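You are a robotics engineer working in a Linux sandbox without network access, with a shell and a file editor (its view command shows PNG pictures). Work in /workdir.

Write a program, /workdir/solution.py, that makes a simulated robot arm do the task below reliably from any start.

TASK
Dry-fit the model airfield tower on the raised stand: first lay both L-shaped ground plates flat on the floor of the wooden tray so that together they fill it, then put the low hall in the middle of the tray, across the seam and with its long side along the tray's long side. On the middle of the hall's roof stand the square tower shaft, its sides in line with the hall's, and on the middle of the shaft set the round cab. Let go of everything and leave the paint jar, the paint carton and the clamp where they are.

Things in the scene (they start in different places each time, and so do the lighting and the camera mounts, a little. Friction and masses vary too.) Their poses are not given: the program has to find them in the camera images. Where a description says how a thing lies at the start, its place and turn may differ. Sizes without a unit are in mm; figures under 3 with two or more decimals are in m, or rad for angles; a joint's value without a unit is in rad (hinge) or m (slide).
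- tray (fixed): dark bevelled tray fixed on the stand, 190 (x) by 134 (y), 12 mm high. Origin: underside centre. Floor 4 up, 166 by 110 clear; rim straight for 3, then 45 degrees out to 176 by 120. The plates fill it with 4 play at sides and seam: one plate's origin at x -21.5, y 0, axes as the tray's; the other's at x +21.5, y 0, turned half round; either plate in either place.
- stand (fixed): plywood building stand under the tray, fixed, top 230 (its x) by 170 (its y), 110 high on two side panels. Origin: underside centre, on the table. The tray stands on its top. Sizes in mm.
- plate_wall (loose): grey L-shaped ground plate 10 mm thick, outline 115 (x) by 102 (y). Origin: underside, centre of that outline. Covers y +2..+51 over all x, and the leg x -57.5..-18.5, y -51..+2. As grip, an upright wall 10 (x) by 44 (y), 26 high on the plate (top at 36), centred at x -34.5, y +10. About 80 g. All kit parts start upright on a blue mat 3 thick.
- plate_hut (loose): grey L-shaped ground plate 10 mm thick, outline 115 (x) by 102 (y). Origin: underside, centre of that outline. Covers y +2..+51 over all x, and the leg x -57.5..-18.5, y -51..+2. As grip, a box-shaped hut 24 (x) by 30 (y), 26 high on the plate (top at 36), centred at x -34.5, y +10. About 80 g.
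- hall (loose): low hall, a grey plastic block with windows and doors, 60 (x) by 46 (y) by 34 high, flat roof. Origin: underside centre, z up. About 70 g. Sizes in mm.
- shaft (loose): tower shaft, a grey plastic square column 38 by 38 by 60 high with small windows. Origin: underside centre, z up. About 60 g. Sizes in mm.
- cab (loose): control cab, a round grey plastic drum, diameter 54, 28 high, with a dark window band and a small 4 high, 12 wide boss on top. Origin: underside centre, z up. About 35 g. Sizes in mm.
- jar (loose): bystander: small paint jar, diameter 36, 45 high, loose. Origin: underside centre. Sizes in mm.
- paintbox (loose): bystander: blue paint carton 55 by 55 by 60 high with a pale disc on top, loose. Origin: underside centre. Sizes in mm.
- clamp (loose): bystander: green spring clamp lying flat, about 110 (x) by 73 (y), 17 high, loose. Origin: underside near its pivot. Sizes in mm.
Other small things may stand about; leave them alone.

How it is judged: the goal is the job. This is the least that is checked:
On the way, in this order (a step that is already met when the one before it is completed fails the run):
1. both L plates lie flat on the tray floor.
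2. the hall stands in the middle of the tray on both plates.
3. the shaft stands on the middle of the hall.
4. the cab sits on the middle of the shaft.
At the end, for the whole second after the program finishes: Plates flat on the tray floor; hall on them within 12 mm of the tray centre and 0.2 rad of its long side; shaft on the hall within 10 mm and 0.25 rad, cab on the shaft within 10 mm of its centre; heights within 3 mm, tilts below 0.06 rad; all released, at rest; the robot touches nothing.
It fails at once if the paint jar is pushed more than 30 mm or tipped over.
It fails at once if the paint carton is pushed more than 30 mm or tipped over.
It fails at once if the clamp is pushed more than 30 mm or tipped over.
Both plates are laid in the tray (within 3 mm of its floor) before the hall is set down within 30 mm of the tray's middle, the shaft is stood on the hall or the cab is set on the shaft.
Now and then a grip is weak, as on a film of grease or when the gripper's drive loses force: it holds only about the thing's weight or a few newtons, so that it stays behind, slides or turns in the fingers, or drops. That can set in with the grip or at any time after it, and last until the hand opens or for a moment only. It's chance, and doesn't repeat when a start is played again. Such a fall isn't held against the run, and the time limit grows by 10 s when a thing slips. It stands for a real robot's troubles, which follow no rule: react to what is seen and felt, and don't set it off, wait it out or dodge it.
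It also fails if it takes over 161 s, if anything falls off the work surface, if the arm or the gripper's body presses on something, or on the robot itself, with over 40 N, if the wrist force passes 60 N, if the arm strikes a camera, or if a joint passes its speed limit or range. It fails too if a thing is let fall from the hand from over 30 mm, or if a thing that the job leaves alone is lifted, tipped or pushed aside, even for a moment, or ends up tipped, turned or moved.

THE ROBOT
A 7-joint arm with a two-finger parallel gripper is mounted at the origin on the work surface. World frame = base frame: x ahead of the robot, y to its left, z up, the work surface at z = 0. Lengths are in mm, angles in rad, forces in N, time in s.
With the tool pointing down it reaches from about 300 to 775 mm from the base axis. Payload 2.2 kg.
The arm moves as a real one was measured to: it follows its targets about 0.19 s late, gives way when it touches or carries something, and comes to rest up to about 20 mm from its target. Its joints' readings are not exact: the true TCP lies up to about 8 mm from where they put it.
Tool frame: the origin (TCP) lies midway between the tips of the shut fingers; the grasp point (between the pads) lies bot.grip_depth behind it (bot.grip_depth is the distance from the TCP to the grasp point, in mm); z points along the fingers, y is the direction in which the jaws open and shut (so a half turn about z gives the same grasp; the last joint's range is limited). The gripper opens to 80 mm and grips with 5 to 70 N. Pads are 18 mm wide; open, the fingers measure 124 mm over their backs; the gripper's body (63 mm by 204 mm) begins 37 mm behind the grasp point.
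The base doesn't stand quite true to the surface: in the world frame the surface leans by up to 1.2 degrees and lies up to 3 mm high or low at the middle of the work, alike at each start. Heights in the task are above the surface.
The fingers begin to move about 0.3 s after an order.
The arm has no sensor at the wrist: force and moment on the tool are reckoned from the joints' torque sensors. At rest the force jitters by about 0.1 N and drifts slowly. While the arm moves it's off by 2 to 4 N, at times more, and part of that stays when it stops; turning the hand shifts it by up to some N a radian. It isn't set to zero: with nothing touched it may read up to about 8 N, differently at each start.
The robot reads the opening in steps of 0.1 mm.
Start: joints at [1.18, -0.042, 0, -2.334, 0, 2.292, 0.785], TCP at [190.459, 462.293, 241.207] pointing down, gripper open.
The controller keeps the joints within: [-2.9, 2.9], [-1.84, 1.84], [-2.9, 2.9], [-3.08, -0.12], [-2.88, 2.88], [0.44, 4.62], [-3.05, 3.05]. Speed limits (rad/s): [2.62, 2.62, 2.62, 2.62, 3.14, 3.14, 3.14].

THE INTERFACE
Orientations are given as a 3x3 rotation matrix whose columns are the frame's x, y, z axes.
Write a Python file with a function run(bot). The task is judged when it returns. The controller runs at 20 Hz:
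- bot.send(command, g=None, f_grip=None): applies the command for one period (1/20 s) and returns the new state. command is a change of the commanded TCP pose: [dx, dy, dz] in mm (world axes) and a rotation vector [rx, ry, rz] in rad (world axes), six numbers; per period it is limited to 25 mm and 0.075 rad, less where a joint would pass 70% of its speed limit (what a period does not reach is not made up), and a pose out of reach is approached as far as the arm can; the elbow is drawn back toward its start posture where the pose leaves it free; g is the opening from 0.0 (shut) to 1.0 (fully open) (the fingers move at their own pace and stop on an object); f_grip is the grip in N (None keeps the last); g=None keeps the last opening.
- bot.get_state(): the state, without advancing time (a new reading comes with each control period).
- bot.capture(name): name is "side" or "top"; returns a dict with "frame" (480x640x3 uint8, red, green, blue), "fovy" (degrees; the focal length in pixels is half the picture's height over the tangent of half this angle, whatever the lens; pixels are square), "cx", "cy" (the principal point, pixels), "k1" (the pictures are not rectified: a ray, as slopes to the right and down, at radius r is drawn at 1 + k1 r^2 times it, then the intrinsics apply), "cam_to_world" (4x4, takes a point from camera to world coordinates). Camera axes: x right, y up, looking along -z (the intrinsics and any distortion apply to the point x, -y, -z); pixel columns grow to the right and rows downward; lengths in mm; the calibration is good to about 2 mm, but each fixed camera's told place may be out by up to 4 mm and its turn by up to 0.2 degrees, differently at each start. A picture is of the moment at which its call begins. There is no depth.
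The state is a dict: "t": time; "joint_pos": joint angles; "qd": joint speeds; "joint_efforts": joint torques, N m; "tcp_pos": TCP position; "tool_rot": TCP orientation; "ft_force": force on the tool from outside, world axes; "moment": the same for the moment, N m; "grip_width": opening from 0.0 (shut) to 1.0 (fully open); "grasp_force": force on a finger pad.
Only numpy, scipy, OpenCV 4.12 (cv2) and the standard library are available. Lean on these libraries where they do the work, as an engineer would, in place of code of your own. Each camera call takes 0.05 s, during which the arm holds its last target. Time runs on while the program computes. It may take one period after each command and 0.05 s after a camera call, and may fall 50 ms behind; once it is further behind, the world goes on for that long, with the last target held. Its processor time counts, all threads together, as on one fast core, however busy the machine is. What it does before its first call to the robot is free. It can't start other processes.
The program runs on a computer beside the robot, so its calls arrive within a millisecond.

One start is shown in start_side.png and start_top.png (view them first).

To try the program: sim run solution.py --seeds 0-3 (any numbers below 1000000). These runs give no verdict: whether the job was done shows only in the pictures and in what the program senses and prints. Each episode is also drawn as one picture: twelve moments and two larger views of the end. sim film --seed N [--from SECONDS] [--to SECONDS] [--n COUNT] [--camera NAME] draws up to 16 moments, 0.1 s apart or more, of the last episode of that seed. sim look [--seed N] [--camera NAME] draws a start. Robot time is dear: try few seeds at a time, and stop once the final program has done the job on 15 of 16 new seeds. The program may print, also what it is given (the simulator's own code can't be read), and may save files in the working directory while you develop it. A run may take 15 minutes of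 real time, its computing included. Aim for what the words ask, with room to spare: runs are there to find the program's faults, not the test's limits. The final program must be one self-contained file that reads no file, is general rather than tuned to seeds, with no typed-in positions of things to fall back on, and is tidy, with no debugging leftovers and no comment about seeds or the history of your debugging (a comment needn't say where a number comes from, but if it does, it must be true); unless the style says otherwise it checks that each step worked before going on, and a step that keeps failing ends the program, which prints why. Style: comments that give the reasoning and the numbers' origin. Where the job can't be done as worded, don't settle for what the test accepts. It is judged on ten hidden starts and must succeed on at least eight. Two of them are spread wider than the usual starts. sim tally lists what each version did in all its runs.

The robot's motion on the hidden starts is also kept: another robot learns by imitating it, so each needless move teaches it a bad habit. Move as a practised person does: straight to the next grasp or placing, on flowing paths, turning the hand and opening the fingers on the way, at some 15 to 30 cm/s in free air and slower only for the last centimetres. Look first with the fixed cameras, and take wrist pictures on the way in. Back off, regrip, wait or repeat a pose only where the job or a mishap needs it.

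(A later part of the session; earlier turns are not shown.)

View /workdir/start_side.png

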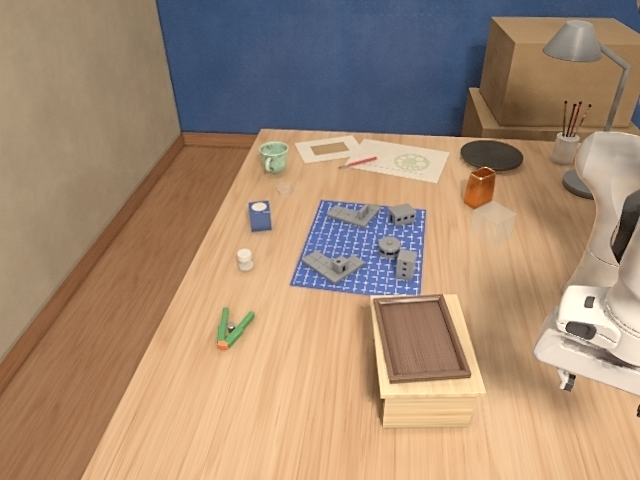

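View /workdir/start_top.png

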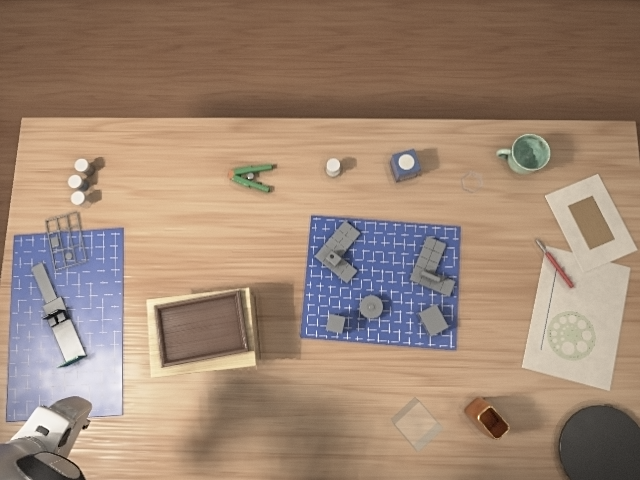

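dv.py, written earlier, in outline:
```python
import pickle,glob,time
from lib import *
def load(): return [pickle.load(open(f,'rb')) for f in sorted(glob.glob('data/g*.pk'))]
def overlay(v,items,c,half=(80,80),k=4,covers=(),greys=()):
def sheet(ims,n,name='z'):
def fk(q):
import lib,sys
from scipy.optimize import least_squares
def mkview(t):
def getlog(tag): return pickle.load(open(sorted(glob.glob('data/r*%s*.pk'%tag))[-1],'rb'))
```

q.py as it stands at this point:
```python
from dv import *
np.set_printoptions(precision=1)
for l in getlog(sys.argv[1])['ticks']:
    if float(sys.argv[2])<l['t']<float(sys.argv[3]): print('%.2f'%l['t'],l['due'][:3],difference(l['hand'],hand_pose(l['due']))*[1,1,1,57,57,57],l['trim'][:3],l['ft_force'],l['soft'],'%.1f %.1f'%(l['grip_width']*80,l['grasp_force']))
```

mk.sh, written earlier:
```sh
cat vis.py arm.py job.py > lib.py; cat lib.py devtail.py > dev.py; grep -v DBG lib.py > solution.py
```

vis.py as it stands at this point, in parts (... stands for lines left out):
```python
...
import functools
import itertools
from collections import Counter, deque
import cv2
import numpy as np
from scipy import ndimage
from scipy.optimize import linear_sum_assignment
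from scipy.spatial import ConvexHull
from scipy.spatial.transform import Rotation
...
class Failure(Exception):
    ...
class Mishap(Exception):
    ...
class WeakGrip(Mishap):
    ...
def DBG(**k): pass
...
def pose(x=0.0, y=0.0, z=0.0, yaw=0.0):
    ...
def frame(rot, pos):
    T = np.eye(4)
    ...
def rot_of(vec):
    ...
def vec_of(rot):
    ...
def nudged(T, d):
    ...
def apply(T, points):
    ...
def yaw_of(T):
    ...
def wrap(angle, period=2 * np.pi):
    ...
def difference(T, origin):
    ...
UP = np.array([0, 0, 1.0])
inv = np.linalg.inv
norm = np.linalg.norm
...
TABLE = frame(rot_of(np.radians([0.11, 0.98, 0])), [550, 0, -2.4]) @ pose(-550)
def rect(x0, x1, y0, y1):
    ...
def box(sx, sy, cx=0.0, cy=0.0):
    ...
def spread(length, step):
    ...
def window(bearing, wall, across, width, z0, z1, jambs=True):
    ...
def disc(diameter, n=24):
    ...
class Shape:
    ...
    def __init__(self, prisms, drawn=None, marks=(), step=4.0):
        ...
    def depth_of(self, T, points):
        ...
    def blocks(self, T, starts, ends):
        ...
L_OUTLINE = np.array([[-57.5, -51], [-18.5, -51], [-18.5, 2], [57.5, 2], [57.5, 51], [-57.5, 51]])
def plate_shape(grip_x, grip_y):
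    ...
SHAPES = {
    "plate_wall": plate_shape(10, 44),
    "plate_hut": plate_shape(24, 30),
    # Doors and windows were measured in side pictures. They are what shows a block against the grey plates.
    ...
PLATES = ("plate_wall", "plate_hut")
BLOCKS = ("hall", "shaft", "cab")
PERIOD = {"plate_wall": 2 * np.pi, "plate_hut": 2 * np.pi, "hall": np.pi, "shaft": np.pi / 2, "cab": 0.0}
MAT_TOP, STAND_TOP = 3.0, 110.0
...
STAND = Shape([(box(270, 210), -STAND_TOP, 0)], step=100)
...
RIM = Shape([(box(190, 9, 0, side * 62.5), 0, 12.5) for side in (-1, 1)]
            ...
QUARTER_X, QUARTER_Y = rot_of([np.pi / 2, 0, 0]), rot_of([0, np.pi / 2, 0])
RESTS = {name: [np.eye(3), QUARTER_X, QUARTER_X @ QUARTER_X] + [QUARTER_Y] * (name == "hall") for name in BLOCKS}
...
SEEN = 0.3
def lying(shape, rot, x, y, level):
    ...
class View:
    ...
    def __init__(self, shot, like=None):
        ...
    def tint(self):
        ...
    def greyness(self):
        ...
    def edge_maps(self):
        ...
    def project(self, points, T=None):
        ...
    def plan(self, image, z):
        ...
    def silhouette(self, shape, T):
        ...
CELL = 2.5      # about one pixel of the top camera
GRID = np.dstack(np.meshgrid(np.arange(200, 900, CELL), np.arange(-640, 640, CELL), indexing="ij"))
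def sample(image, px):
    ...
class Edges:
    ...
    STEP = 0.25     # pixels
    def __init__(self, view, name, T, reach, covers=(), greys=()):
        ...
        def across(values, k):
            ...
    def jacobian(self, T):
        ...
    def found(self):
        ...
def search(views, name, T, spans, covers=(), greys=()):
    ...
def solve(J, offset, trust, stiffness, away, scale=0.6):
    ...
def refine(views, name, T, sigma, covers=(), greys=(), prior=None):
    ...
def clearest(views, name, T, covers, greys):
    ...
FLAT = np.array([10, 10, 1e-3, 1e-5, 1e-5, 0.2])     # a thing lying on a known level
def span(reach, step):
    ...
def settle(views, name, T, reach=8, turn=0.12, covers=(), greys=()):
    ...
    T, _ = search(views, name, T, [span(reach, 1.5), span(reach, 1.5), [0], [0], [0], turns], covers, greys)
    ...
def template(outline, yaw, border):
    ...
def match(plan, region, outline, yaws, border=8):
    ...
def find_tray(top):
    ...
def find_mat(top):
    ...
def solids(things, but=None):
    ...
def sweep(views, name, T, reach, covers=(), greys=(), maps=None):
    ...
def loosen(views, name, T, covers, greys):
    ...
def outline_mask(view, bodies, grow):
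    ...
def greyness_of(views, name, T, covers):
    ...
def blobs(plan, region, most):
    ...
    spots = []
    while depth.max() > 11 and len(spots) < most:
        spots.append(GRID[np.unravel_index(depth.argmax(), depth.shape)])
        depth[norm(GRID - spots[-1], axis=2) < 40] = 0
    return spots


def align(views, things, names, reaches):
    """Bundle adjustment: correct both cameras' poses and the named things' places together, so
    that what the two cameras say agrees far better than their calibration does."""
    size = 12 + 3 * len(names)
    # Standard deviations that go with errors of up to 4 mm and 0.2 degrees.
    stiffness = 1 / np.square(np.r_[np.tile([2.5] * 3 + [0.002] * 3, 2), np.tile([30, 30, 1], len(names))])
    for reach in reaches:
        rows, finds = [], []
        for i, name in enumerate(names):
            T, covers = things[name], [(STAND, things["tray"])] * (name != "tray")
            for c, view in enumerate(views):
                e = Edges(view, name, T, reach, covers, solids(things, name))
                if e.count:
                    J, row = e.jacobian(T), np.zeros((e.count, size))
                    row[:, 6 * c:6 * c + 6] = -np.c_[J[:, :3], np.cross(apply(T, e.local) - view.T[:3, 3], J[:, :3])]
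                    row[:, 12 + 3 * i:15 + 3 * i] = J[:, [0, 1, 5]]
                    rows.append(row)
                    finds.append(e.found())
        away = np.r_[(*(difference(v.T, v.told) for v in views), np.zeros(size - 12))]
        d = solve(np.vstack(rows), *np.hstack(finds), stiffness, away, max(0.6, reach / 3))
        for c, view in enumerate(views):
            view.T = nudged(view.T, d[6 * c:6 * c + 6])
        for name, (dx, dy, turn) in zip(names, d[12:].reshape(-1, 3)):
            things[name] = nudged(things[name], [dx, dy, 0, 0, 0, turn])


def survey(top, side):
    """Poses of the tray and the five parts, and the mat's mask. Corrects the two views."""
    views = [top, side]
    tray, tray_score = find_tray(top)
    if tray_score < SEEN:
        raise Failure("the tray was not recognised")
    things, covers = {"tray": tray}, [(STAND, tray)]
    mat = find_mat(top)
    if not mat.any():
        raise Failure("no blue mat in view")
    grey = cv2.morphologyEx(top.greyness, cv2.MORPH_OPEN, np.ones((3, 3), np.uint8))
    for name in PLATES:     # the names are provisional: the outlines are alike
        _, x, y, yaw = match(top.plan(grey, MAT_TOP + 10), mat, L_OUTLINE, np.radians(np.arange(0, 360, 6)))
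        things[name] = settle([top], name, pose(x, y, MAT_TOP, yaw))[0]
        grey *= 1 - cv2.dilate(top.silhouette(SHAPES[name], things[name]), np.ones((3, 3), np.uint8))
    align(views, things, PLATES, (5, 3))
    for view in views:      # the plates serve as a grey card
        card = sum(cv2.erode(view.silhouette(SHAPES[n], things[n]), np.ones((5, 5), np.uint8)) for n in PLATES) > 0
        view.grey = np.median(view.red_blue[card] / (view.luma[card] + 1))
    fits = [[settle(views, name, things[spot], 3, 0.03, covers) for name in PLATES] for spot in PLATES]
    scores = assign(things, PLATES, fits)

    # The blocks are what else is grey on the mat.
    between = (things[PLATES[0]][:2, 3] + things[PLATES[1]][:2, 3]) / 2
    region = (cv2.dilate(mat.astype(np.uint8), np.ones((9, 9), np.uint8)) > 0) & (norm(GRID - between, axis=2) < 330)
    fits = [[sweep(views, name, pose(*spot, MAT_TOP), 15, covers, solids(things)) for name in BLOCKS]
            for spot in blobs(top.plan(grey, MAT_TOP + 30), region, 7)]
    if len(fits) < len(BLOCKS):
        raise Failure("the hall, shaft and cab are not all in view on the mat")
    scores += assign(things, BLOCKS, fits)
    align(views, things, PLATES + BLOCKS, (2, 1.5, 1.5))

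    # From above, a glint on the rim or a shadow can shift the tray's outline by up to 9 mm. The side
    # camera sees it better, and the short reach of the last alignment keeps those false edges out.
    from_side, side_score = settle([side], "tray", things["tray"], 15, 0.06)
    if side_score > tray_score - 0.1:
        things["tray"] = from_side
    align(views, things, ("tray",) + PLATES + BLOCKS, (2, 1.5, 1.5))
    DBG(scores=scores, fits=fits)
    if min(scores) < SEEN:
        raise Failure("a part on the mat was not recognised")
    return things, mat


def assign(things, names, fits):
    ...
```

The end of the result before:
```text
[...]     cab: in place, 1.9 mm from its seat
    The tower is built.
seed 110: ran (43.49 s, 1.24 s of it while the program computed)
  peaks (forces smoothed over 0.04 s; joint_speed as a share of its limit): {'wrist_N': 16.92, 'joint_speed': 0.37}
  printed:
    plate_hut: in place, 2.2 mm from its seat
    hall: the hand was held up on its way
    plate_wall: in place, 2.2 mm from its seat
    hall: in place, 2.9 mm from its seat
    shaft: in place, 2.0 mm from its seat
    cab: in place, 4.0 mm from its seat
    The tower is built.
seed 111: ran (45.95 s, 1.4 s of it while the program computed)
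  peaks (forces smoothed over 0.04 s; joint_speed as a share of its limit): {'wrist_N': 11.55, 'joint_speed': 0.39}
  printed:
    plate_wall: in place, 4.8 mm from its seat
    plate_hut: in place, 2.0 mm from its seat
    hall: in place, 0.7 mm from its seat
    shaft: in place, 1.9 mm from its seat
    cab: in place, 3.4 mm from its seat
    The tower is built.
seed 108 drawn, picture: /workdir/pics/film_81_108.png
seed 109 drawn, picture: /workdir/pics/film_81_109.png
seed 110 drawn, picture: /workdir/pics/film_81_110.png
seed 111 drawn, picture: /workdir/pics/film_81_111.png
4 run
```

```bash
cd /workdir && cp solution.py final_a.py && sim run dev.py --seeds 110 | head -24
```

View /workdir/pics/film_81_110.png

```text
seed 110: ran (54.83 s, 3.18 s of it while the program computed)
  peaks (forces smoothed over 0.04 s; joint_speed as a share of its limit): {'wrist_N': 13.51, 'joint_speed': 0.42}
  printed:
    4.5 gripped plate_hut 23.69 34.79 [-0.2  1.4  1.9  0.   0.   0. ]
    plate_hut: the grip went weak
    5.5 down plate_hut [ 0.5  0.7 -3.8  0.1  0.2  0.3]
    7.0 gripped plate_hut 23.69 34.76 [ 1.   0.7 -1.4  0.   0.   0. ]
    plate_hut: the grip went weak
    8.0 down plate_hut [-0.1  0.  -1.4  0.1 -0.   0.2]
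    9.4 gripped plate_hut 23.69 34.83 [ 0.5  0.4 -1.3  0.  -0.   0. ]
    11.7 sight plate_hut 0.73 [ -0.1 -16.8   0.    0.    0.    0.5]
    13.5 down plate_hut [-0.  -0.6 -1.9 -0.  -0.1  0.2]
    13.5 sight plate_hut 0.64 [-0.6 -0.2  0.  -0.  -0.  -0.1]
    16.1 check plate_hut 0.60 1.00 [-0.4 12.3] off [-13.1  -0.5] -0.75
    plate_hut: it is not where it was put
    19.8 fits [(0.61, 124, 1), (0.41, 114, 1), (0.41, 114, 1)]
    19.8 loose 0.61 0.62 2.85
    19.8 found plate_hut 0.61 [ 590.6 -210.1  124. ] [-0.  0. 10.]
    19.8 built []
    23.8 gripped plate_hut 23.58 34.92 [-1.6  1.   1.  -0.   0.  -0. ]
    24.4 sight plate_hut 0.66 [ 1.8  0.1  0.   0.  -0.  -0.4]
    25.6 down plate_hut [ 1.1 -0.   9.5  0.  -0.1 -0.1]
    25.6 sight plate_hut 0.71 [-0.6 -3.7  0.   0.  -0.  -0.5]
    27.1 down plate_hut [-1.   0.6  9.6  0.  -0.   0. ]
```

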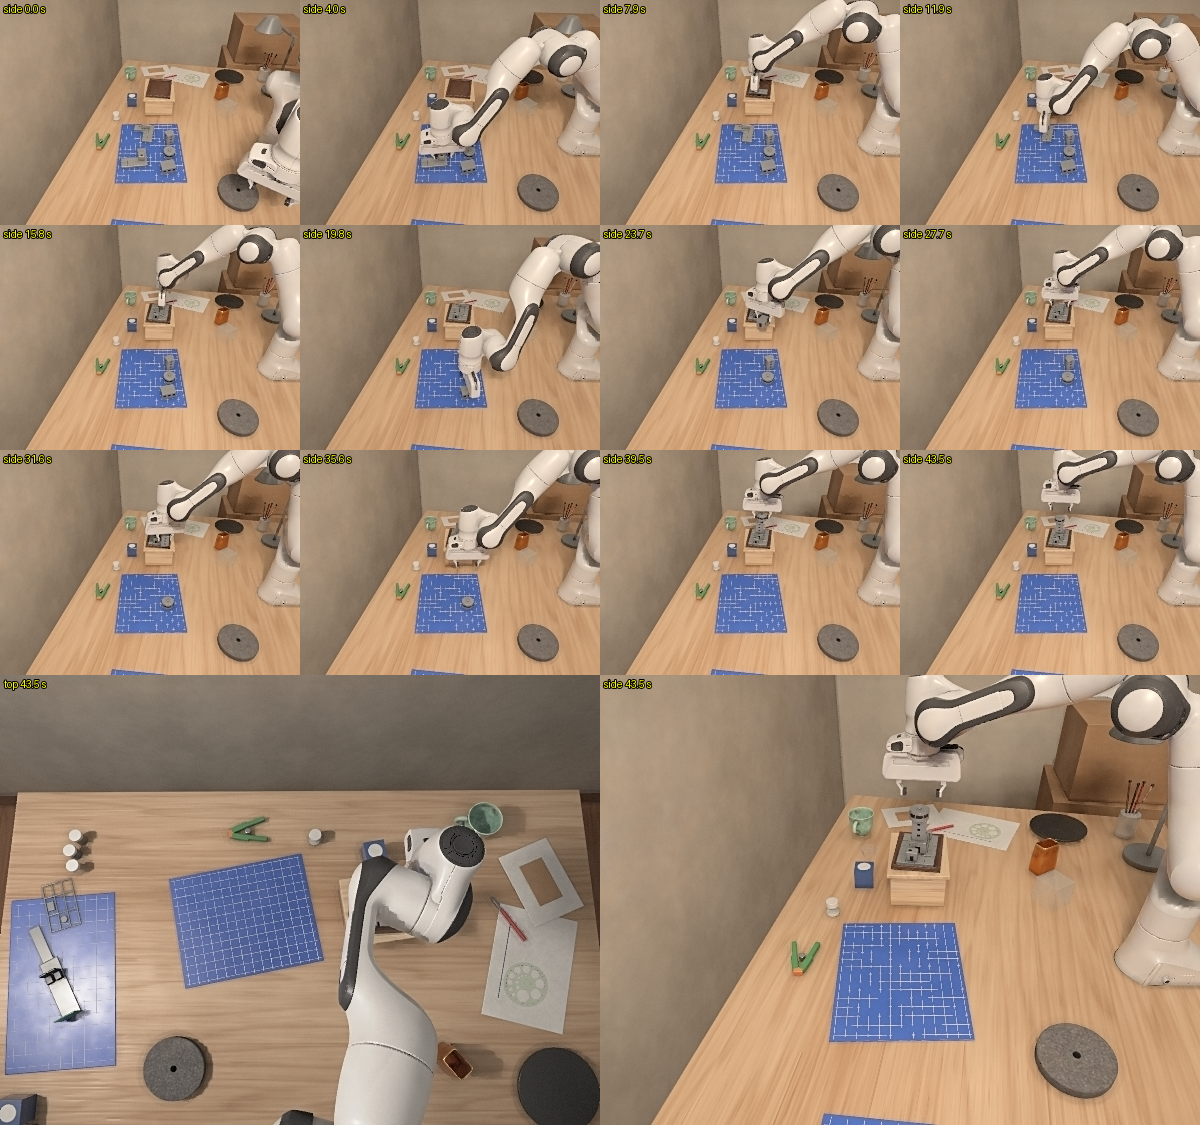

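```bash
cd /workdir && T=$(ls -t data/r*.pk | head -1 | sed 's/data\/r//;s/.pk//'); echo $T; python3 - $T <<'E'
from dv import *
np.set_printoptions(precision=1)
L=getlog(sys.argv[1])
for t,n in L['notes']: print('%.1f'%t,*['%.2f'%x if isinstance(x,(float,np.floating)) else x for x in n])
sheet([fitpic(f) for f in L['fits'] if f[0]<40][:20],5)
E
python3 q.py $T 4.3 10.2 | cut -c1-130 | awk 'NR%2==0'
```

View /workdir/pics/z.png

```text
21221_100
0.0 choice 5.51 plate_hut [603.8 213.1  23.    0.   -0.    1.9] 24
4.5 gripped plate_hut 23.69 34.79 [-0.2  1.4  1.9  0.   0.   0. ]
5.5 down plate_hut [ 0.5  0.7 -3.8  0.1  0.2  0.3]
6.0 choice 3.62 plate_hut [603.8 213.1  23.    0.   -0.    1.9] 24
7.0 gripped plate_hut 23.69 34.76 [ 1.   0.7 -1.4  0.   0.   0. ]
8.0 down plate_hut [-0.1  0.  -1.4  0.1 -0.   0.2]
8.4 choice 3.62 plate_hut [603.8 213.1  23.    0.   -0.    1.9] 24
9.4 gripped plate_hut 23.69 34.83 [ 0.5  0.4 -1.3  0.  -0.   0. ]
11.7 sight plate_hut 0.73 [ -0.1 -16.8   0.    0.    0.    0.5]
13.5 down plate_hut [-0.  -0.6 -1.9 -0.  -0.1  0.2]
13.5 sight plate_hut 0.64 [-0.6 -0.2  0.  -0.  -0.  -0.1]
13.9 choice 4.25 plate_wall [625.8  11.7  23.   -0.   -0.    0.1] 10
16.1 check plate_hut 0.60 1.00 [-0.4 12.3] off [-13.1  -0.5] -0.75
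19.8 still plate_wall 0.73 0.81
19.8 still hall 0.68 0.74
19.8 still shaft 0.74 0.61
19.8 still cab 0.73 0.61
19.8 fits [(0.61, 124, 1), (0.41, 114, 1), (0.41, 114, 1)]
19.8 loose 0.61 0.62 2.85
19.8 found plate_hut 0.61 [ 590.6 -210.1  124. ] [-0.  0. 10.]
19.8 built []
19.8 choice 2.79 plate_hut [ 599.2 -175.2  144.    -0.    -0.     0. ] 24
23.8 gripped plate_hut 23.58 34.92 [-1.6  1.   1.  -0.   0.  -0. ]
24.4 sight plate_hut 0.66 [ 1.8  0.1  0.   0.  -0.  -0.4]
25.6 down plate_hut [ 1.1 -0.   9.5  0.  -0.1 -0.1]
25.6 sight plate_hut 0.71 [-0.6 -3.7  0.   0.  -0.  -0.5]
27.1 down plate_hut [-1.   0.6  9.6  0.  -0.   0. ]
27.1 sight plate_hut 0.70 [ 0.2 -2.   0.   0.  -0.  -0. ]
29.7 still plate_wall 0.73 0.81
29.7 still hall 0.68 0.74
29.7 still shaft 0.74 0.61
29.7 still cab 0.74 0.61
29.7 fits [(0.55, 114, 1)]
29.7 loose 0.55 0.62 14.14
29.7 found plate_hut 0.58 [ 591.2 -219.2  127.3] [-0.1 -0.1 10. ]
29.7 built []
29.7 choice 2.70 plate_hut [ 599.1 -184.4  147.7    0.    -0.     0.1] 24
32.7 gripped plate_hut 23.48 34.95 [-2.5  0.3  1.2 -0.   0.  -0. ]
33.4 sight plate_hut 0.69 [-0.1  5.1 -0.  -0.  -0.  -1.1]
34.6 down plate_hut [-1.   0.6 13.1  0.2 -0.  -0.2]
34.6 sight plate_hut 0.66 [ 0.9 -3.6  0.   0.  -0.  -0.1]
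35.7 down plate_hut [ 0.3 -1.4 13.1  0.1 -0.1 -0.1]
35.7 sight plate_hut 0.67 [ 0.2 -1.7  0.   0.  -0.   0. ]
38.2 still plate_wall 0.73 0.81
38.2 still hall 0.68 0.74
38.2 still shaft 0.74 0.61
38.2 still cab 0.73 0.61
38.2 fits [(0.55, 114, 1)]
38.2 loose 0.55 0.62 14.71
38.2 found plate_hut 0.58 [ 593.5 -225.8  127.4] [-0.1 -0.1 10. ]
38.2 built []
38.2 choice 2.70 plate_hut [ 601.2 -191.   148.     0.    -0.     0.1] 24
41.2 gripped plate_hut 23.48 34.94 [-2.1  0.8  1.1 -0.   0.  -0. ]
41.9 sight plate_hut 0.67 [ 0.3  5.6 -0.  -0.  -0.  -0.7]
43.4 down plate_hut [-0.   1.4 13.3  0.1 -0.1 -0.2]
43.4 sight plate_hut 0.66 [ 0.6 -3.7  0.   0.  -0.  -0.4]
44.4 down plate_hut [ 0.8 -1.4 13.5 -0.  -0.1 -0.2]
44.4 sight plate_hut 0.67 [ 0.2 -1.8  0.   0.  -0.  -0.2]
46.9 still plate_wall 0.73 0.81
46.9 still hall 0.68 0.74
46.9 still shaft 0.74 0.61
46.9 still cab 0.73 0.61
46.9 fits [(0.54, 114, 1)]
46.9 loose 0.54 0.61 14.52
46.9 found plate_hut 0.57 [ 593.7 -226.1  127.4] [-0.1 -0.1 10. ]
46.9 built []
46.9 choice 2.70 plate_hut [ 601.7 -191.3  147.9    0.    -0.     0.1] 24
49.9 gripped plate_hut 23.48 34.95 [-2.3  0.4  1.2 -0.   0.   0. ]
50.6 sight plate_hut 0.67 [ 0.1  5.3 -0.  -0.  -0.  -1. ]
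51.9 down plate_hut [-0.2  1.  13.3  0.1 -0.1 -0.2]
51.9 sight plate_hut 0.66 [ 1.  -3.7  0.   0.  -0.  -0.2]
53.0 down plate_hut [ 1.  -1.2 13.4  0.  -0.2 -0.2]
53.0 sight plate_hut 0.67 [-0.  -1.3  0.   0.  -0.   0.1]
4.40 [603.8 213.1  23. ] [-0.6  1.1  1.8 -0.   0.3  0. ] [ 2.2  0.6 -6.5] [-1.9  1.9 -0.8] False 29.4 0.0
4.50 [603.8 213.1  23. ] [-0.2  1.4  1.9  0.   0.2  0.1] [ 2.2  0.4 -6.7] [-3.   1.6  0.5] False 23.7 34.8
4.60 [603.6 214.5  24.9] [ 0.1 -0.1 -0.   0.  -0.   0.1] [ 2.2  0.4 -6.7] [-3.4  1.5  0.3] False 23.7 34.8
4.70 [603.6 214.5  25.2] [ 0.8  0.5  0.3  0.1 -0.1  0.1] [ 2.2  0.4 -6.7] [-3.9  0.9 -1. ] False 23.8 8.4
4.80 [603.6 214.5  27.2] [ 1.8  1.4 -0.7  0.2 -0.2  0.2] [ 2.1  0.3 -6.8] [-2.9  0.8 -1.6] False 23.8 4.4
4.90 [603.6 214.5  28. ] [ 1.8  1.6 -1.5  0.2 -0.2  0.3] [ 2.   0.2 -6.7] [-2.8  1.  -1.2] True 23.8 4.4
5.00 [603.5 214.5  28.5] [ 1.9  1.4 -2.   0.2 -0.2  0.3] [ 2.   0.2 -6.7] [-2.9  1.3 -0.6] True 23.8 4.4
5.10 [603.3 214.4  27.6] [ 2.2  1.3 -1.2  0.2 -0.1  0.3] [ 2.   0.2 -6.7] [-2.7  0.9 -0.7] True 23.8 4.4
5.20 [602.7 214.3  25.4] [ 2.4  1.4  0.4  0.2 -0.   0.2] [ 2.   0.2 -6.7] [-2.1  1.4  0.3] True 23.9 4.4
5.30 [602.  214.1  22.7] [2.2 1.2 0.9 0.1 0.2 0.2] [ 2.   0.2 -6.7] [-2.6  0.9  0.8] True 24.1 4.4
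5.40 [601.4 213.9  20.8] [2.3 1.1 0.7 0.1 0.3 0.3] [ 2.   0.2 -6.7] [-2.5  1.1  0.5] True 24.1 4.4
5.50 [601.1 213.7  20. ] [2.7 1.2 1.  0.1 0.2 0.3] [ 2.   0.2 -6.7] [-2.6  1.3  1. ] True 24.1 4.4
5.60 [601.  213.7  21.1] [3.  1.4 0.  0.1 0.2 0.3] [ 2.   0.2 -6.7] [-2.2  1.4  0.6] True 24.0 4.4
5.70 [601.  213.7  21.1] [3.1 1.5 0.  0.1 0.1 0.2] [ 2.   0.2 -6.7] [-2.   1.2  0.4] True 24.0 4.4
5.80 [601.  213.7  21.1] [3.1 1.4 0.  0.1 0.1 0.3] [ 2.   0.2 -6.7] [-1.5  1.1  0.3] True 24.0 4.4
5.90 [601.  213.7  21.1] [ 3.1  1.4 -0.   0.1  0.1  0.3] [ 2.   0.2 -6.7] [-1.6  1.2  0.4] True 26.2 0.0
6.00 [601.  213.7  21.1] [ 3.   1.4 -0.1  0.1  0.2  0.3] [ 1.8  0.2 -6.7] [-1.7  0.9  0.1] False 34.9 0.0
6.10 [601.  213.7  21.1] [ 3.   1.4 -0.1  0.1  0.2  0.3] [ 1.4 -0.  -6.7] [-1.6  1.   0.4] False 44.6 0.0
6.20 [601.3 213.6  21.3] [ 2.8  1.2 -0.3  0.1  0.1  0.3] [ 1.1 -0.2 -6.7] [-1.7  1.3  0.2] False 49.5 0.0
6.30 [601.9 213.5  21.7] [ 2.3  1.  -0.8  0.   0.1  0.3] [ 0.7 -0.3 -6.6] [-1.8  1.6  0.2] False 50.0 0.0
6.40 [602.8 213.3  22.3] [ 1.5  0.7 -1.4  0.   0.2  0.3] [ 0.5 -0.4 -6.5] [-2.   1.7  0.4] False 50.1 0.0
6.50 [603.4 213.2  22.8] [ 1.   0.5 -1.9  0.1  0.2  0.2] [ 0.3 -0.5 -6.3] [-1.9  2.2  0.3] False 50.1 0.0
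6.60 [603.7 213.1  23. ] [ 0.8  0.4 -2.1  0.   0.2  0.2] [ 0.2 -0.6 -6.1] [-2.1  1.8  0.5] False 50.1 0.0
6.70 [603.8 213.1  23. ] [ 0.7  0.4 -2.1  0.   0.1  0.2] [ 0.1 -0.6 -5.9] [-1.8  2.   0.5] False 43.9 0.0
6.80 [603.8 213.1  23. ] [ 0.7  0.6 -2.  -0.   0.1  0.2] [ 0.  -0.7 -5.6] [-1.7  2.1  0.4] False 34.4 0.0
6.90 [603.8 213.1  23. ] [ 0.8  0.7 -1.8  0.   0.1  0.2] [-0.1 -0.7 -5.4] [-1.6  2.2  0.5] False 24.6 0.0
7.00 [604.8 213.9  21.6] [ 0.1 -0.   0.2  0.  -0.  -0. ] [-0.1 -0.8 -5.3] [-2.   2.9 -0.6] False 23.7 34.8
7.10 [604.8 213.9  21.7] [ 0.1 -0.   0.1 -0.  -0.   0. ] [-0.1 -0.8 -5.3] [-2.1  2.8 -0.7] False 23.7 34.8
7.20 [604.8 213.9  22.6] [ 0.3  0.5 -0.1  0.  -0.1  0.2] [-0.1 -0.8 -5.3] [-2.4  1.5 -1. ] False 23.8 13.9
7.30 [604.8 213.9  24.3] [ 0.7  0.8 -0.7  0.1 -0.1  0.2] [-0.2 -0.8 -5.3] [-2.2  0.5 -1.4] False 23.8 13.7
7.40 [604.7 213.8  25. ] [ 0.8  0.7 -1.5  0.1 -0.1  0.2] [-0.2 -0.8 -5.3] [-2.   0.7 -1.5] True 23.8 13.7
7.50 [604.4 213.8  24.9] [ 1.2  0.7 -1.4  0.1 -0.1  0.1] [-0.2 -0.8 -5.3] [-1.8  0.9 -1.5] True 23.8 13.7
7.60 [603.7 213.6  23.3] [ 1.2  0.6 -0.3  0.1 -0.  -0. ] [-0.2 -0.8 -5.3] [-1.8  1.1 -0.2] True 23.8 13.7
7.70 [602.8 213.3  20.6] [1.  0.3 0.8 0.  0.1 0.1] [-0.2 -0.8 -5.3] [-1.8  1.2  1.8] True 23.8 13.7
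7.80 [602.  213.1  18.3] [ 1.6  0.5  2.   0.  -0.   0.2] [-0.2 -0.8 -5.3] [-1.7  1.   2.6] True 23.9 14.5
7.90 [601.5 212.9  17.1] [ 2.   0.6  3.1  0.  -0.   0.2] [-0.2 -0.8 -5.3] [-2.2  1.   2.8] True 23.9 13.7
8.00 [601.3 212.8  16.6] [ 2.2  0.7  3.5  0.1 -0.   0.2] [-0.2 -0.8 -5.3] [-2.   1.2  2.9] True 23.9 13.6
8.10 [601.2 212.8  20.2] [ 2.2  0.8 -0.   0.1 -0.   0.1] [-0.2 -0.8 -5.3] [-1.8  1.2  2.7] True 23.9 13.7
8.20 [601.2 212.8  20.2] [ 2.3  0.8  0.2  0.1 -0.1  0.2] [-0.2 -0.8 -5.3] [-1.6  0.9  2.3] True 23.9 13.4
8.30 [601.2 212.8  20.2] [ 2.3  0.8  0.2  0.  -0.1  0.2] [-0.2 -0.8 -5.3] [-1.5  0.5  2.1] True 23.9 13.7
8.40 [601.2 212.8  20.2] [ 2.3  0.9  0.2  0.1 -0.1  0.2] [-0.2 -0.8 -5.3] [-1.6  1.   0.4] True 29.9 0.0
8.50 [601.2 212.8  20.2] [ 2.2  1.   0.2  0.1 -0.   0.2] [-0.5 -1.  -5.3] [-2.   0.9  0.9] False 39.4 0.3
8.60 [601.3 212.8  20.2] [ 2.2  1.   0.1  0.1 -0.   0.2] [-0.7 -1.1 -5.3] [-2.1  0.8  1.3] False 47.9 0.6
8.70 [601.6 212.9  20.6] [ 1.9  0.8 -0.2  0.1 -0.1  0.2] [-1.  -1.2 -5.3] [-2.2  1.   1.1] False 49.7 0.5
8.80 [602.3 213.   21.4] [ 1.3  0.7 -0.9  0.1 -0.1  0.2] [-1.2 -1.3 -5.3] [-1.9  1.1  0.1] False 49.9 0.1
8.90 [603.  213.   22.2] [ 0.6  0.5 -1.6  0.1 -0.1  0.2] [-1.3 -1.4 -5.1] [-1.8  1.1 -0.2] False 49.9 0.0
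9.00 [603.6 213.1  22.8] [ 0.4  0.3 -1.8  0.1 -0.1  0.2] [-1.4 -1.4 -4.9] [-1.6  1.4  0. ] False 49.9 0.0
9.10 [603.7 213.1  23. ] [ 0.4  0.2 -1.7  0.1 -0.1  0.1] [-1.4 -1.4 -4.7] [-1.5  1.1 -0.2] False 49.9 0.0
9.20 [603.8 213.1  23. ] [ 0.4  0.2 -1.6  0.1 -0.1  0.1] [-1.5 -1.5 -4.5] [-1.4  1.2 -0.2] False 43.7 0.0
9.30 [603.8 213.1  23. ] [ 0.4  0.2 -1.6  0.1 -0.1  0.1] [-1.5 -1.5 -4.3] [-1.6  1.4 -0.3] False 34.2 0.0
9.40 [603.8 213.1  23. ] [ 0.4  0.3 -1.6  0.1 -0.1  0.1] [-1.6 -1.5 -4.1] [-1.3  1.3 -0.1] False 24.4 0.0
9.50 [604.3 213.5  21.7] [ 0.1  0.   0.2  0.  -0.  -0. ] [-1.6 -1.5 -4. ] [-1.4  1.4 -1.1] False 23.7 34.8
9.60 [604.3 213.5  21.8] [ 0.1  0.   0.1 -0.  -0.   0. ] [-1.6 -1.5 -4.1] [-1.6  1.7 -1. ] False 23.7 34.8
9.70 [604.3 213.5  22.7] [ 0.1  0.2 -0.6 -0.  -0.   0.1] [-1.6 -1.6 -4.1] [-1.8  1.8 -1.5] False 23.7 34.8
9.80 [604.2 213.4  26.1] [ 1.1  0.7 -1.8  0.1 -0.2  0.1] [-1.6 -1.6 -4. ] [-2.1  2.  -2.7] False 23.7 34.8
9.90 [604.2 211.5  33.3] [ 3.1  1.5 -2.5  0.2 -0.4 -0.6] [-1.6 -1.6 -4. ] [-3.4  3.2 -3.7] False 23.7 34.8
10.00 [604.2 204.6  43.7] [ 5.2  2.2 -1.9  0.2 -0.4 -1.3] [-1.6 -1.6 -4. ] [-2.2  4.6 -3.8] False 23.7 34.8
10.10 [604.1 190.6  55.3] [ 6.8  0.9 -0.3 -0.  -0.5 -1.6] [-1.6 -1.6 -4. ] [-1.3  3.9 -3.7] False 23.7 34.8
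```

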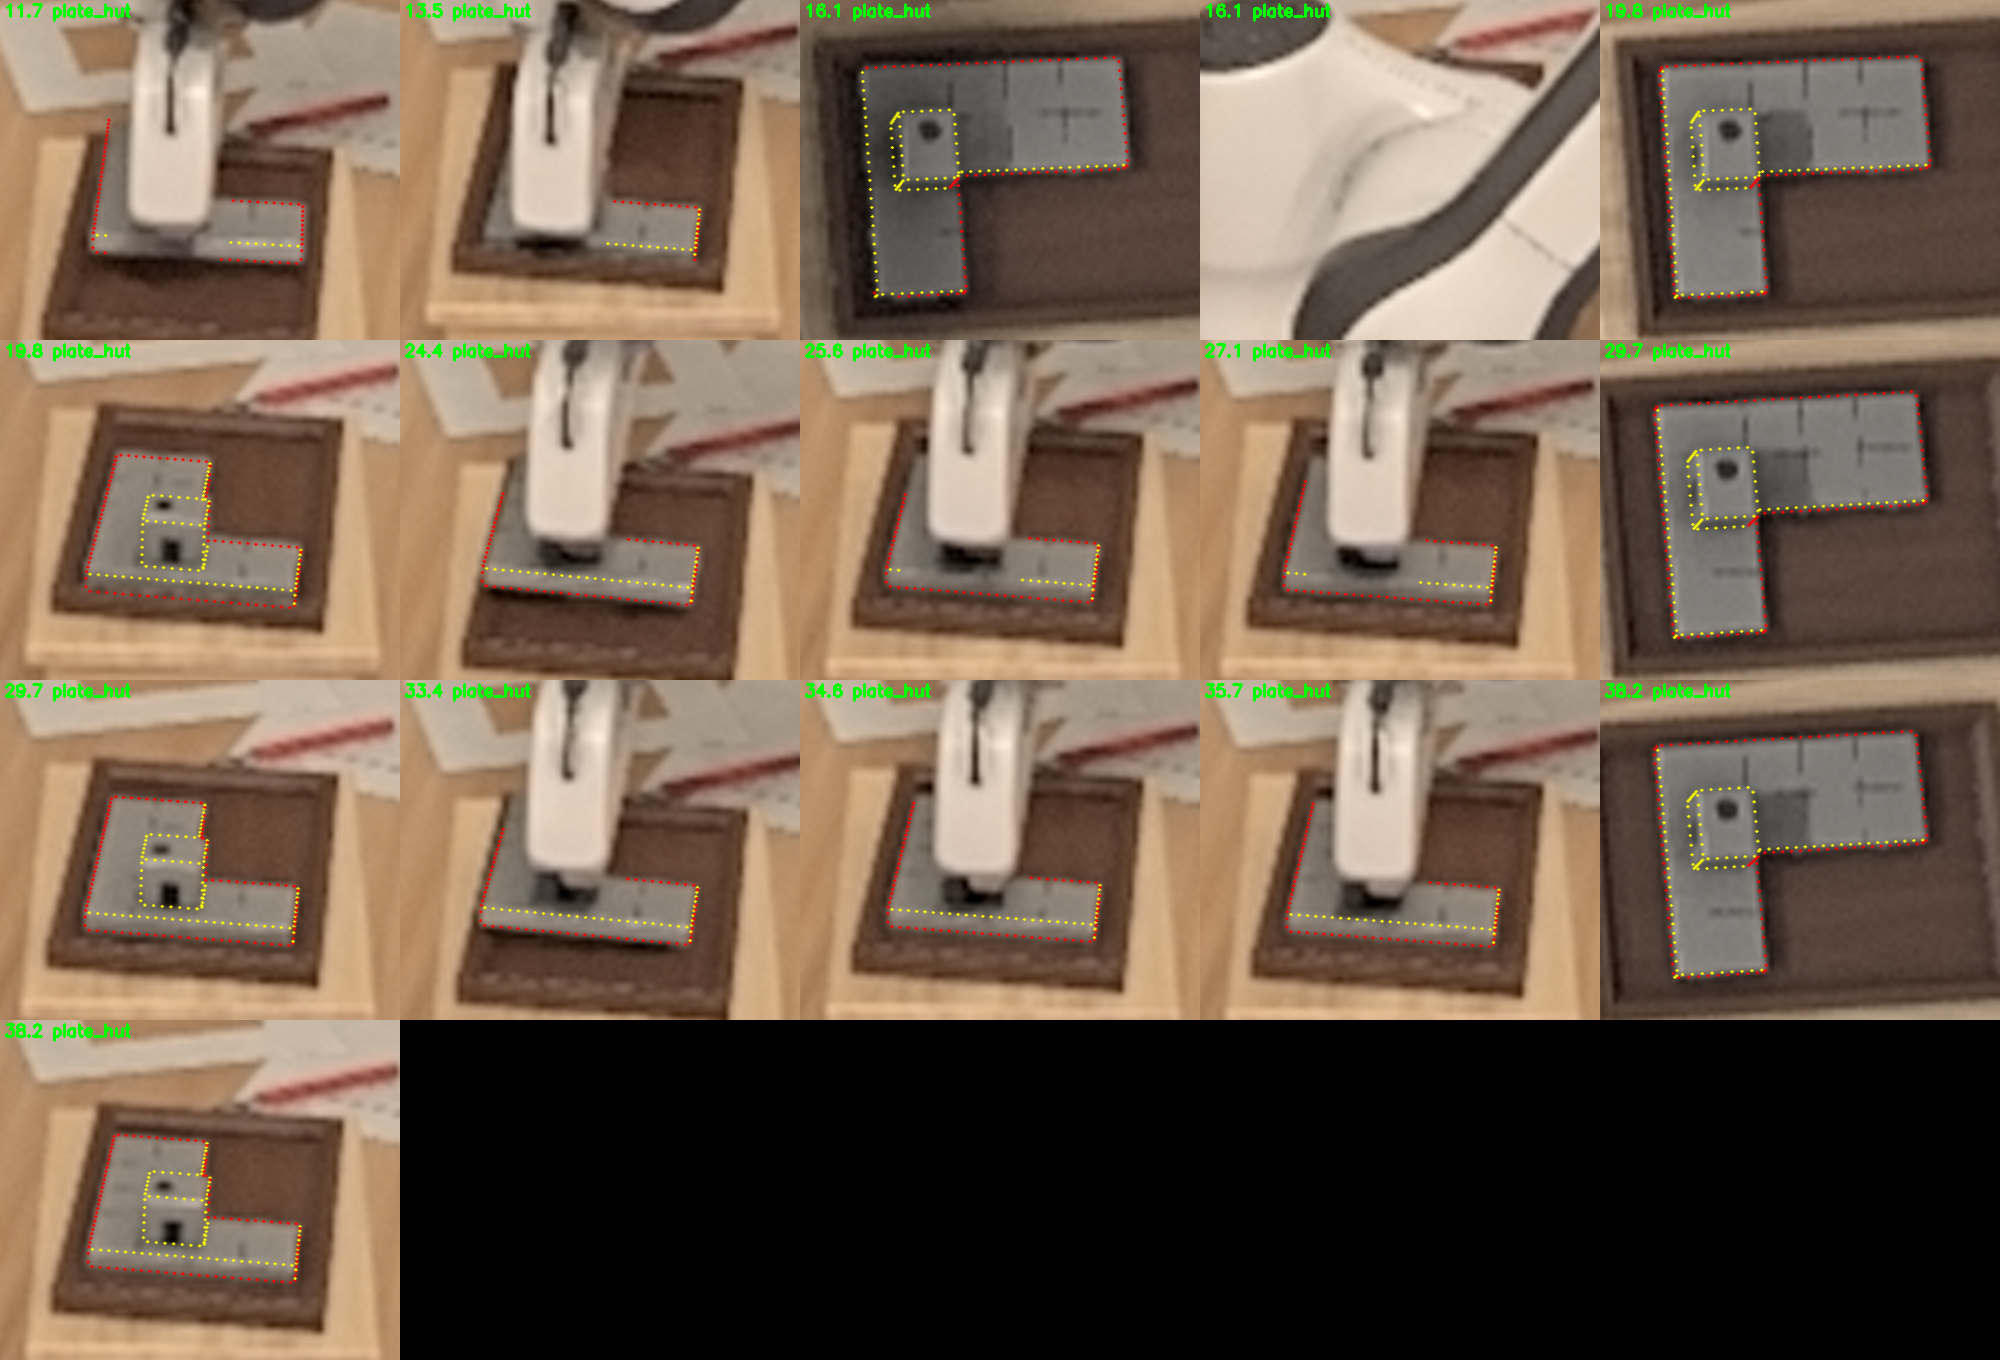

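```bash
cd /workdir && cat > t8.py <<'E'
from dv import *
np.set_printoptions(precision=1)
L=getlog('21221_100'); vs=[View(s) for s in L['shots']]; ims=[]
_a=lib.align
def al(views,things,names,reaches):
    def show(tag):
        print(tag,names[:1],[difference(v.T,v.told)*[1,1,1,57,57,57] for v in views],things['tray'][:2,3])
        for v in views: ims.append(overlay(v,list(things.items()),things['plate_hut'][:3,3]*.5+things['plate_wall'][:3,3]*.5-[50,0,0],(80,75),3))
    if not ims: show('before')
    _a(views,things,names,reaches); show('after')
lib.align=al; lib.DBG=lambda scores=None,**k: print(scores)
th,_=survey(*vs); sheet(ims,4)
E
python3 t8.py
```

View /workdir/pics/z.png

```text
before ('plate_wall',) [array([0., 0., 0., 0., 0., 0.]), array([0., 0., 0., 0., 0., 0.])] [ 588.1 -231.2]
after ('plate_wall',) [array([ 2. ,  0.7,  2.8,  0. , -0.1,  0. ]), array([-2.1, -0.6, -2.5,  0.1,  0.1, -0.1])] [ 588.1 -231.2]
after ('plate_wall',) [array([ 2.3, -0.1,  2. , -0. , -0.1,  0.1]), array([-2.3,  0.1, -1.8,  0.1,  0.1, -0.2])] [ 588.1 -231.2]
after ('tray',) [array([ 2.3,  0.3,  2.1, -0. , -0.1,  0.1]), array([-2.3, -0.3, -2.4,  0.1,  0.1, -0.1])] [ 594.3 -247.9]
[np.float64(0.511417419694336), np.float64(0.508173784190856), np.float64(0.5376522300308486), np.float64(0.5597622907250702), np.float64(0.5162142173388471)]
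```

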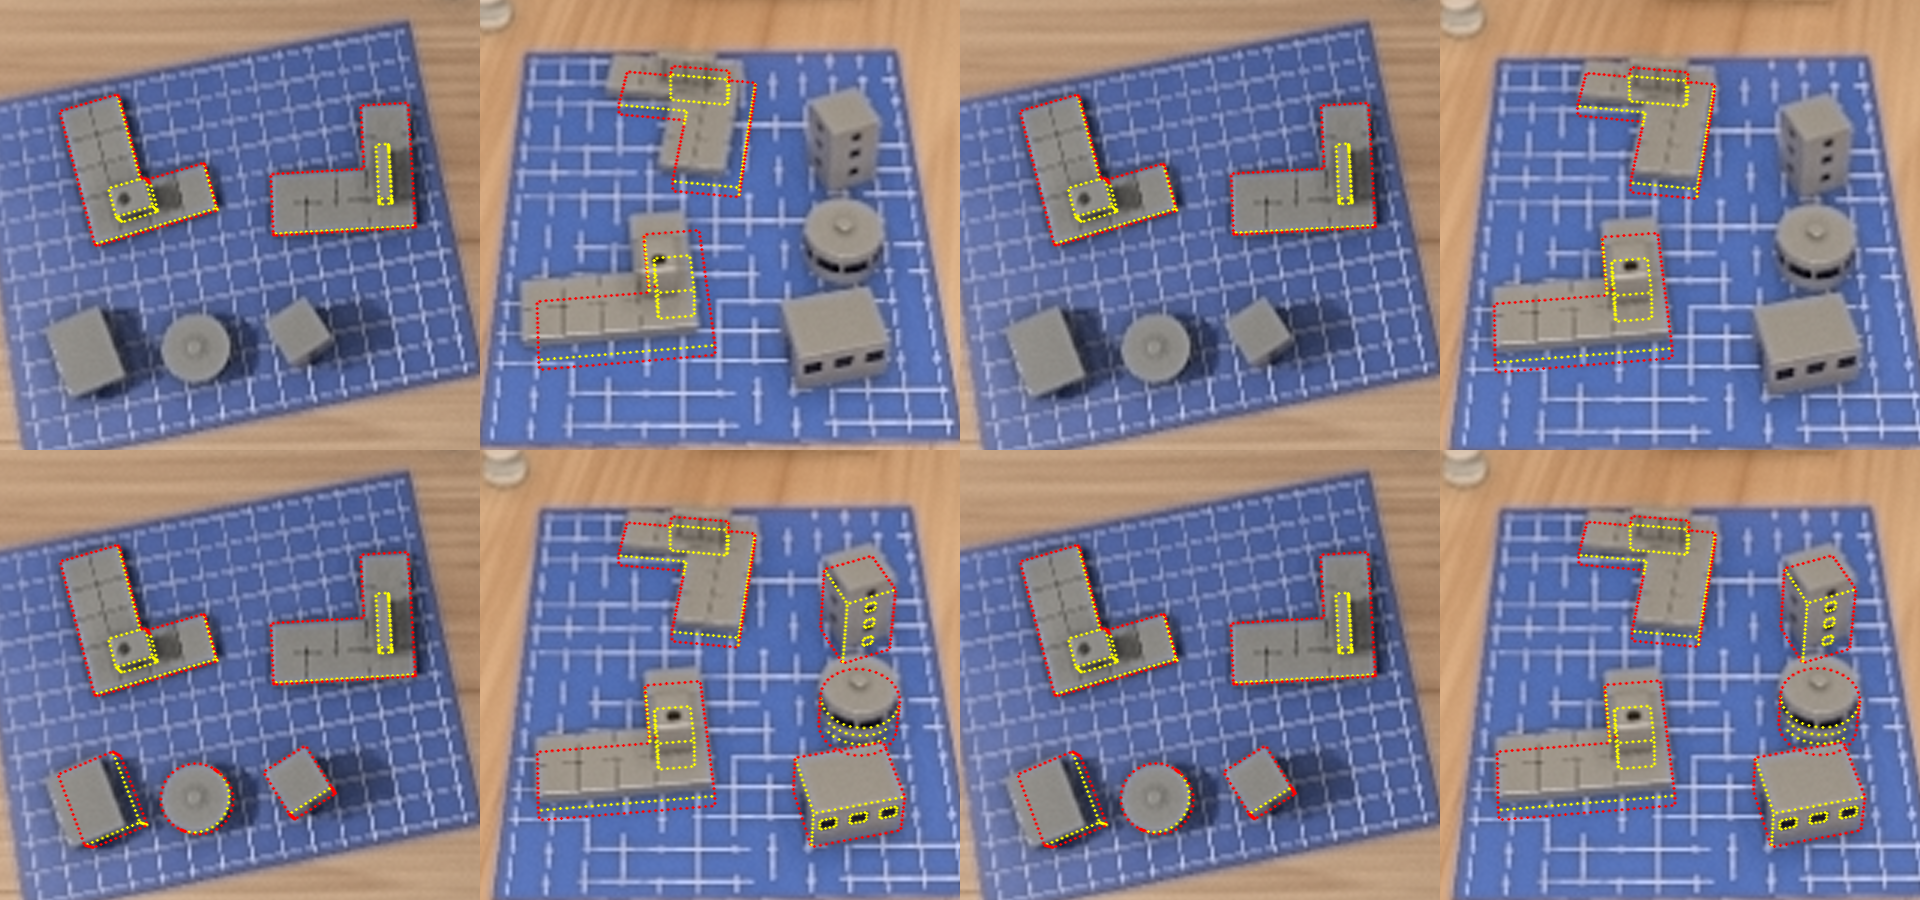

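```bash
cd /workdir && python3 - <<'E'
def sub(f,a,b):
    s=open(f).read(); assert s.count(a)==1,(f,a,s.count(a)); open(f,'w').write(s.replace(a,b))
sub('vis.py','''def align(views, things, names, reaches):''','''def register(view, bodies, reach=16):
    """Turn the camera until the bodies' silhouettes lie on what is grey in its picture. Two cameras
    each out by 4 mm and 0.2 degrees disagree by up to 10 pixels, too many to match edge with edge."""
    inside = outline_mask(view, bodies, 0)
    ring = outline_mask(view, bodies, 4) & ~inside
    kernel = (inside / inside.sum() - ring / ring.sum()).astype(np.float32)
    response = cv2.matchTemplate(np.pad(view.greyness, reach), kernel, cv2.TM_CCORR)
    right, down = np.array(cv2.minMaxLoc(response)[3]) - reach
    view.T = view.T @ frame(rot_of(np.array([down, right, 0]) / view.focal), 0)


def align(views, things, names, reaches):''')
sub('vis.py','''    align(views, things, PLATES, (5, 3))
''','''    register(side, solids(things))
    align(views, things, PLATES, (2.5, 2))
''')
E
sh mk.sh; python3 t8.py; cat > t9.py <<'E'
from dv import *
from multiprocessing import Pool
np.set_printoptions(precision=1)
D=[[d['top'][0],d['side'][0]] for d in load()+[pickle.load(open(f,'rb')) for f in sorted(glob.glob('old/g*'))]]
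seen=set()
for f in sorted(glob.glob('data/r*.pk'))[-14:]:
    L=pickle.load(open(f,'rb'))
    if f.split('_')[1] not in seen: D.append(L['shots']); seen.add(f.split('_')[1])
def job(k):
    rng=np.random.default_rng(k); out=[]
    for trial in range(3):
        sh=[dict(s) for s in D[k]]
        if trial:
            for s in sh:
                u,w=rng.normal(size=(2,3)); s['cam_to_world']=nudged(np.asarray(s['cam_to_world']),np.r_[u/norm(u)*5,w/norm(w)*.0035])
        vs=[View(s) for s in sh]
        try: th,_=survey(*vs)
        except Failure as e: out.append(99); continue
        c=[(STAND,th['tray'])]
        d=[norm((settle([vs[0]],n,th[n],12,.03,c,solids(th,n))[0]-settle([vs[1]],n,th[n],12,.03,c,solids(th,n))[0])[:2,3]) for n in PLATES+BLOCKS if Edges(vs[1],n,th[n],0,c,solids(th,n)).count>60]
        out.append(max(d))
    return out
R=np.array(Pool(4).map(job,range(len(D)))); print(len(D),'starts; worst top-side disagreement per survey: pct 50/90/100',np.percentile(R,[50,90,100])); print([(k,r) for k,r in enumerate(R) if r.max()>3])
E
python3 t9.py
```

View /workdir/pics/z.png

```text
before ('plate_wall',) [array([0., 0., 0., 0., 0., 0.]), array([ 0. ,  0. ,  0. ,  0.7,  0.5, -0.4])] [ 588.1 -231.2]
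after ('plate_wall',) [array([ 3.3, -2.9,  1.3, -0.1, -0.2, -0.1]), array([-3.3,  2.9, -3.7,  0.2,  0.1, -0. ])] [ 588.1 -231.2]
after ('plate_wall',) [array([ 3.4, -3. ,  1.7, -0.1, -0.2, -0.1]), array([-3.4,  3. , -3.3,  0.2,  0.1, -0.1])] [ 588.1 -231.2]
after ('tray',) [array([ 3.4, -2.5,  1.9, -0.1, -0.2, -0.1]), array([-3.4,  2.5, -3.9,  0.2,  0.1, -0. ])] [ 594.7 -236.1]
[np.float64(0.6555651896238378), np.float64(0.6734166065339794), np.float64(0.7305259286750013), np.float64(0.6969798582402995), np.float64(0.6904564702271145)]
52 starts; worst top-side disagreement per survey: pct 50/90/100 [1.2 2.1 5.1]
[(14, array([3.2, 2.7, 3.3])), (39, array([2.8, 3.3, 2.1])), (47, array([2.5, 5.1, 3.6]))]
```

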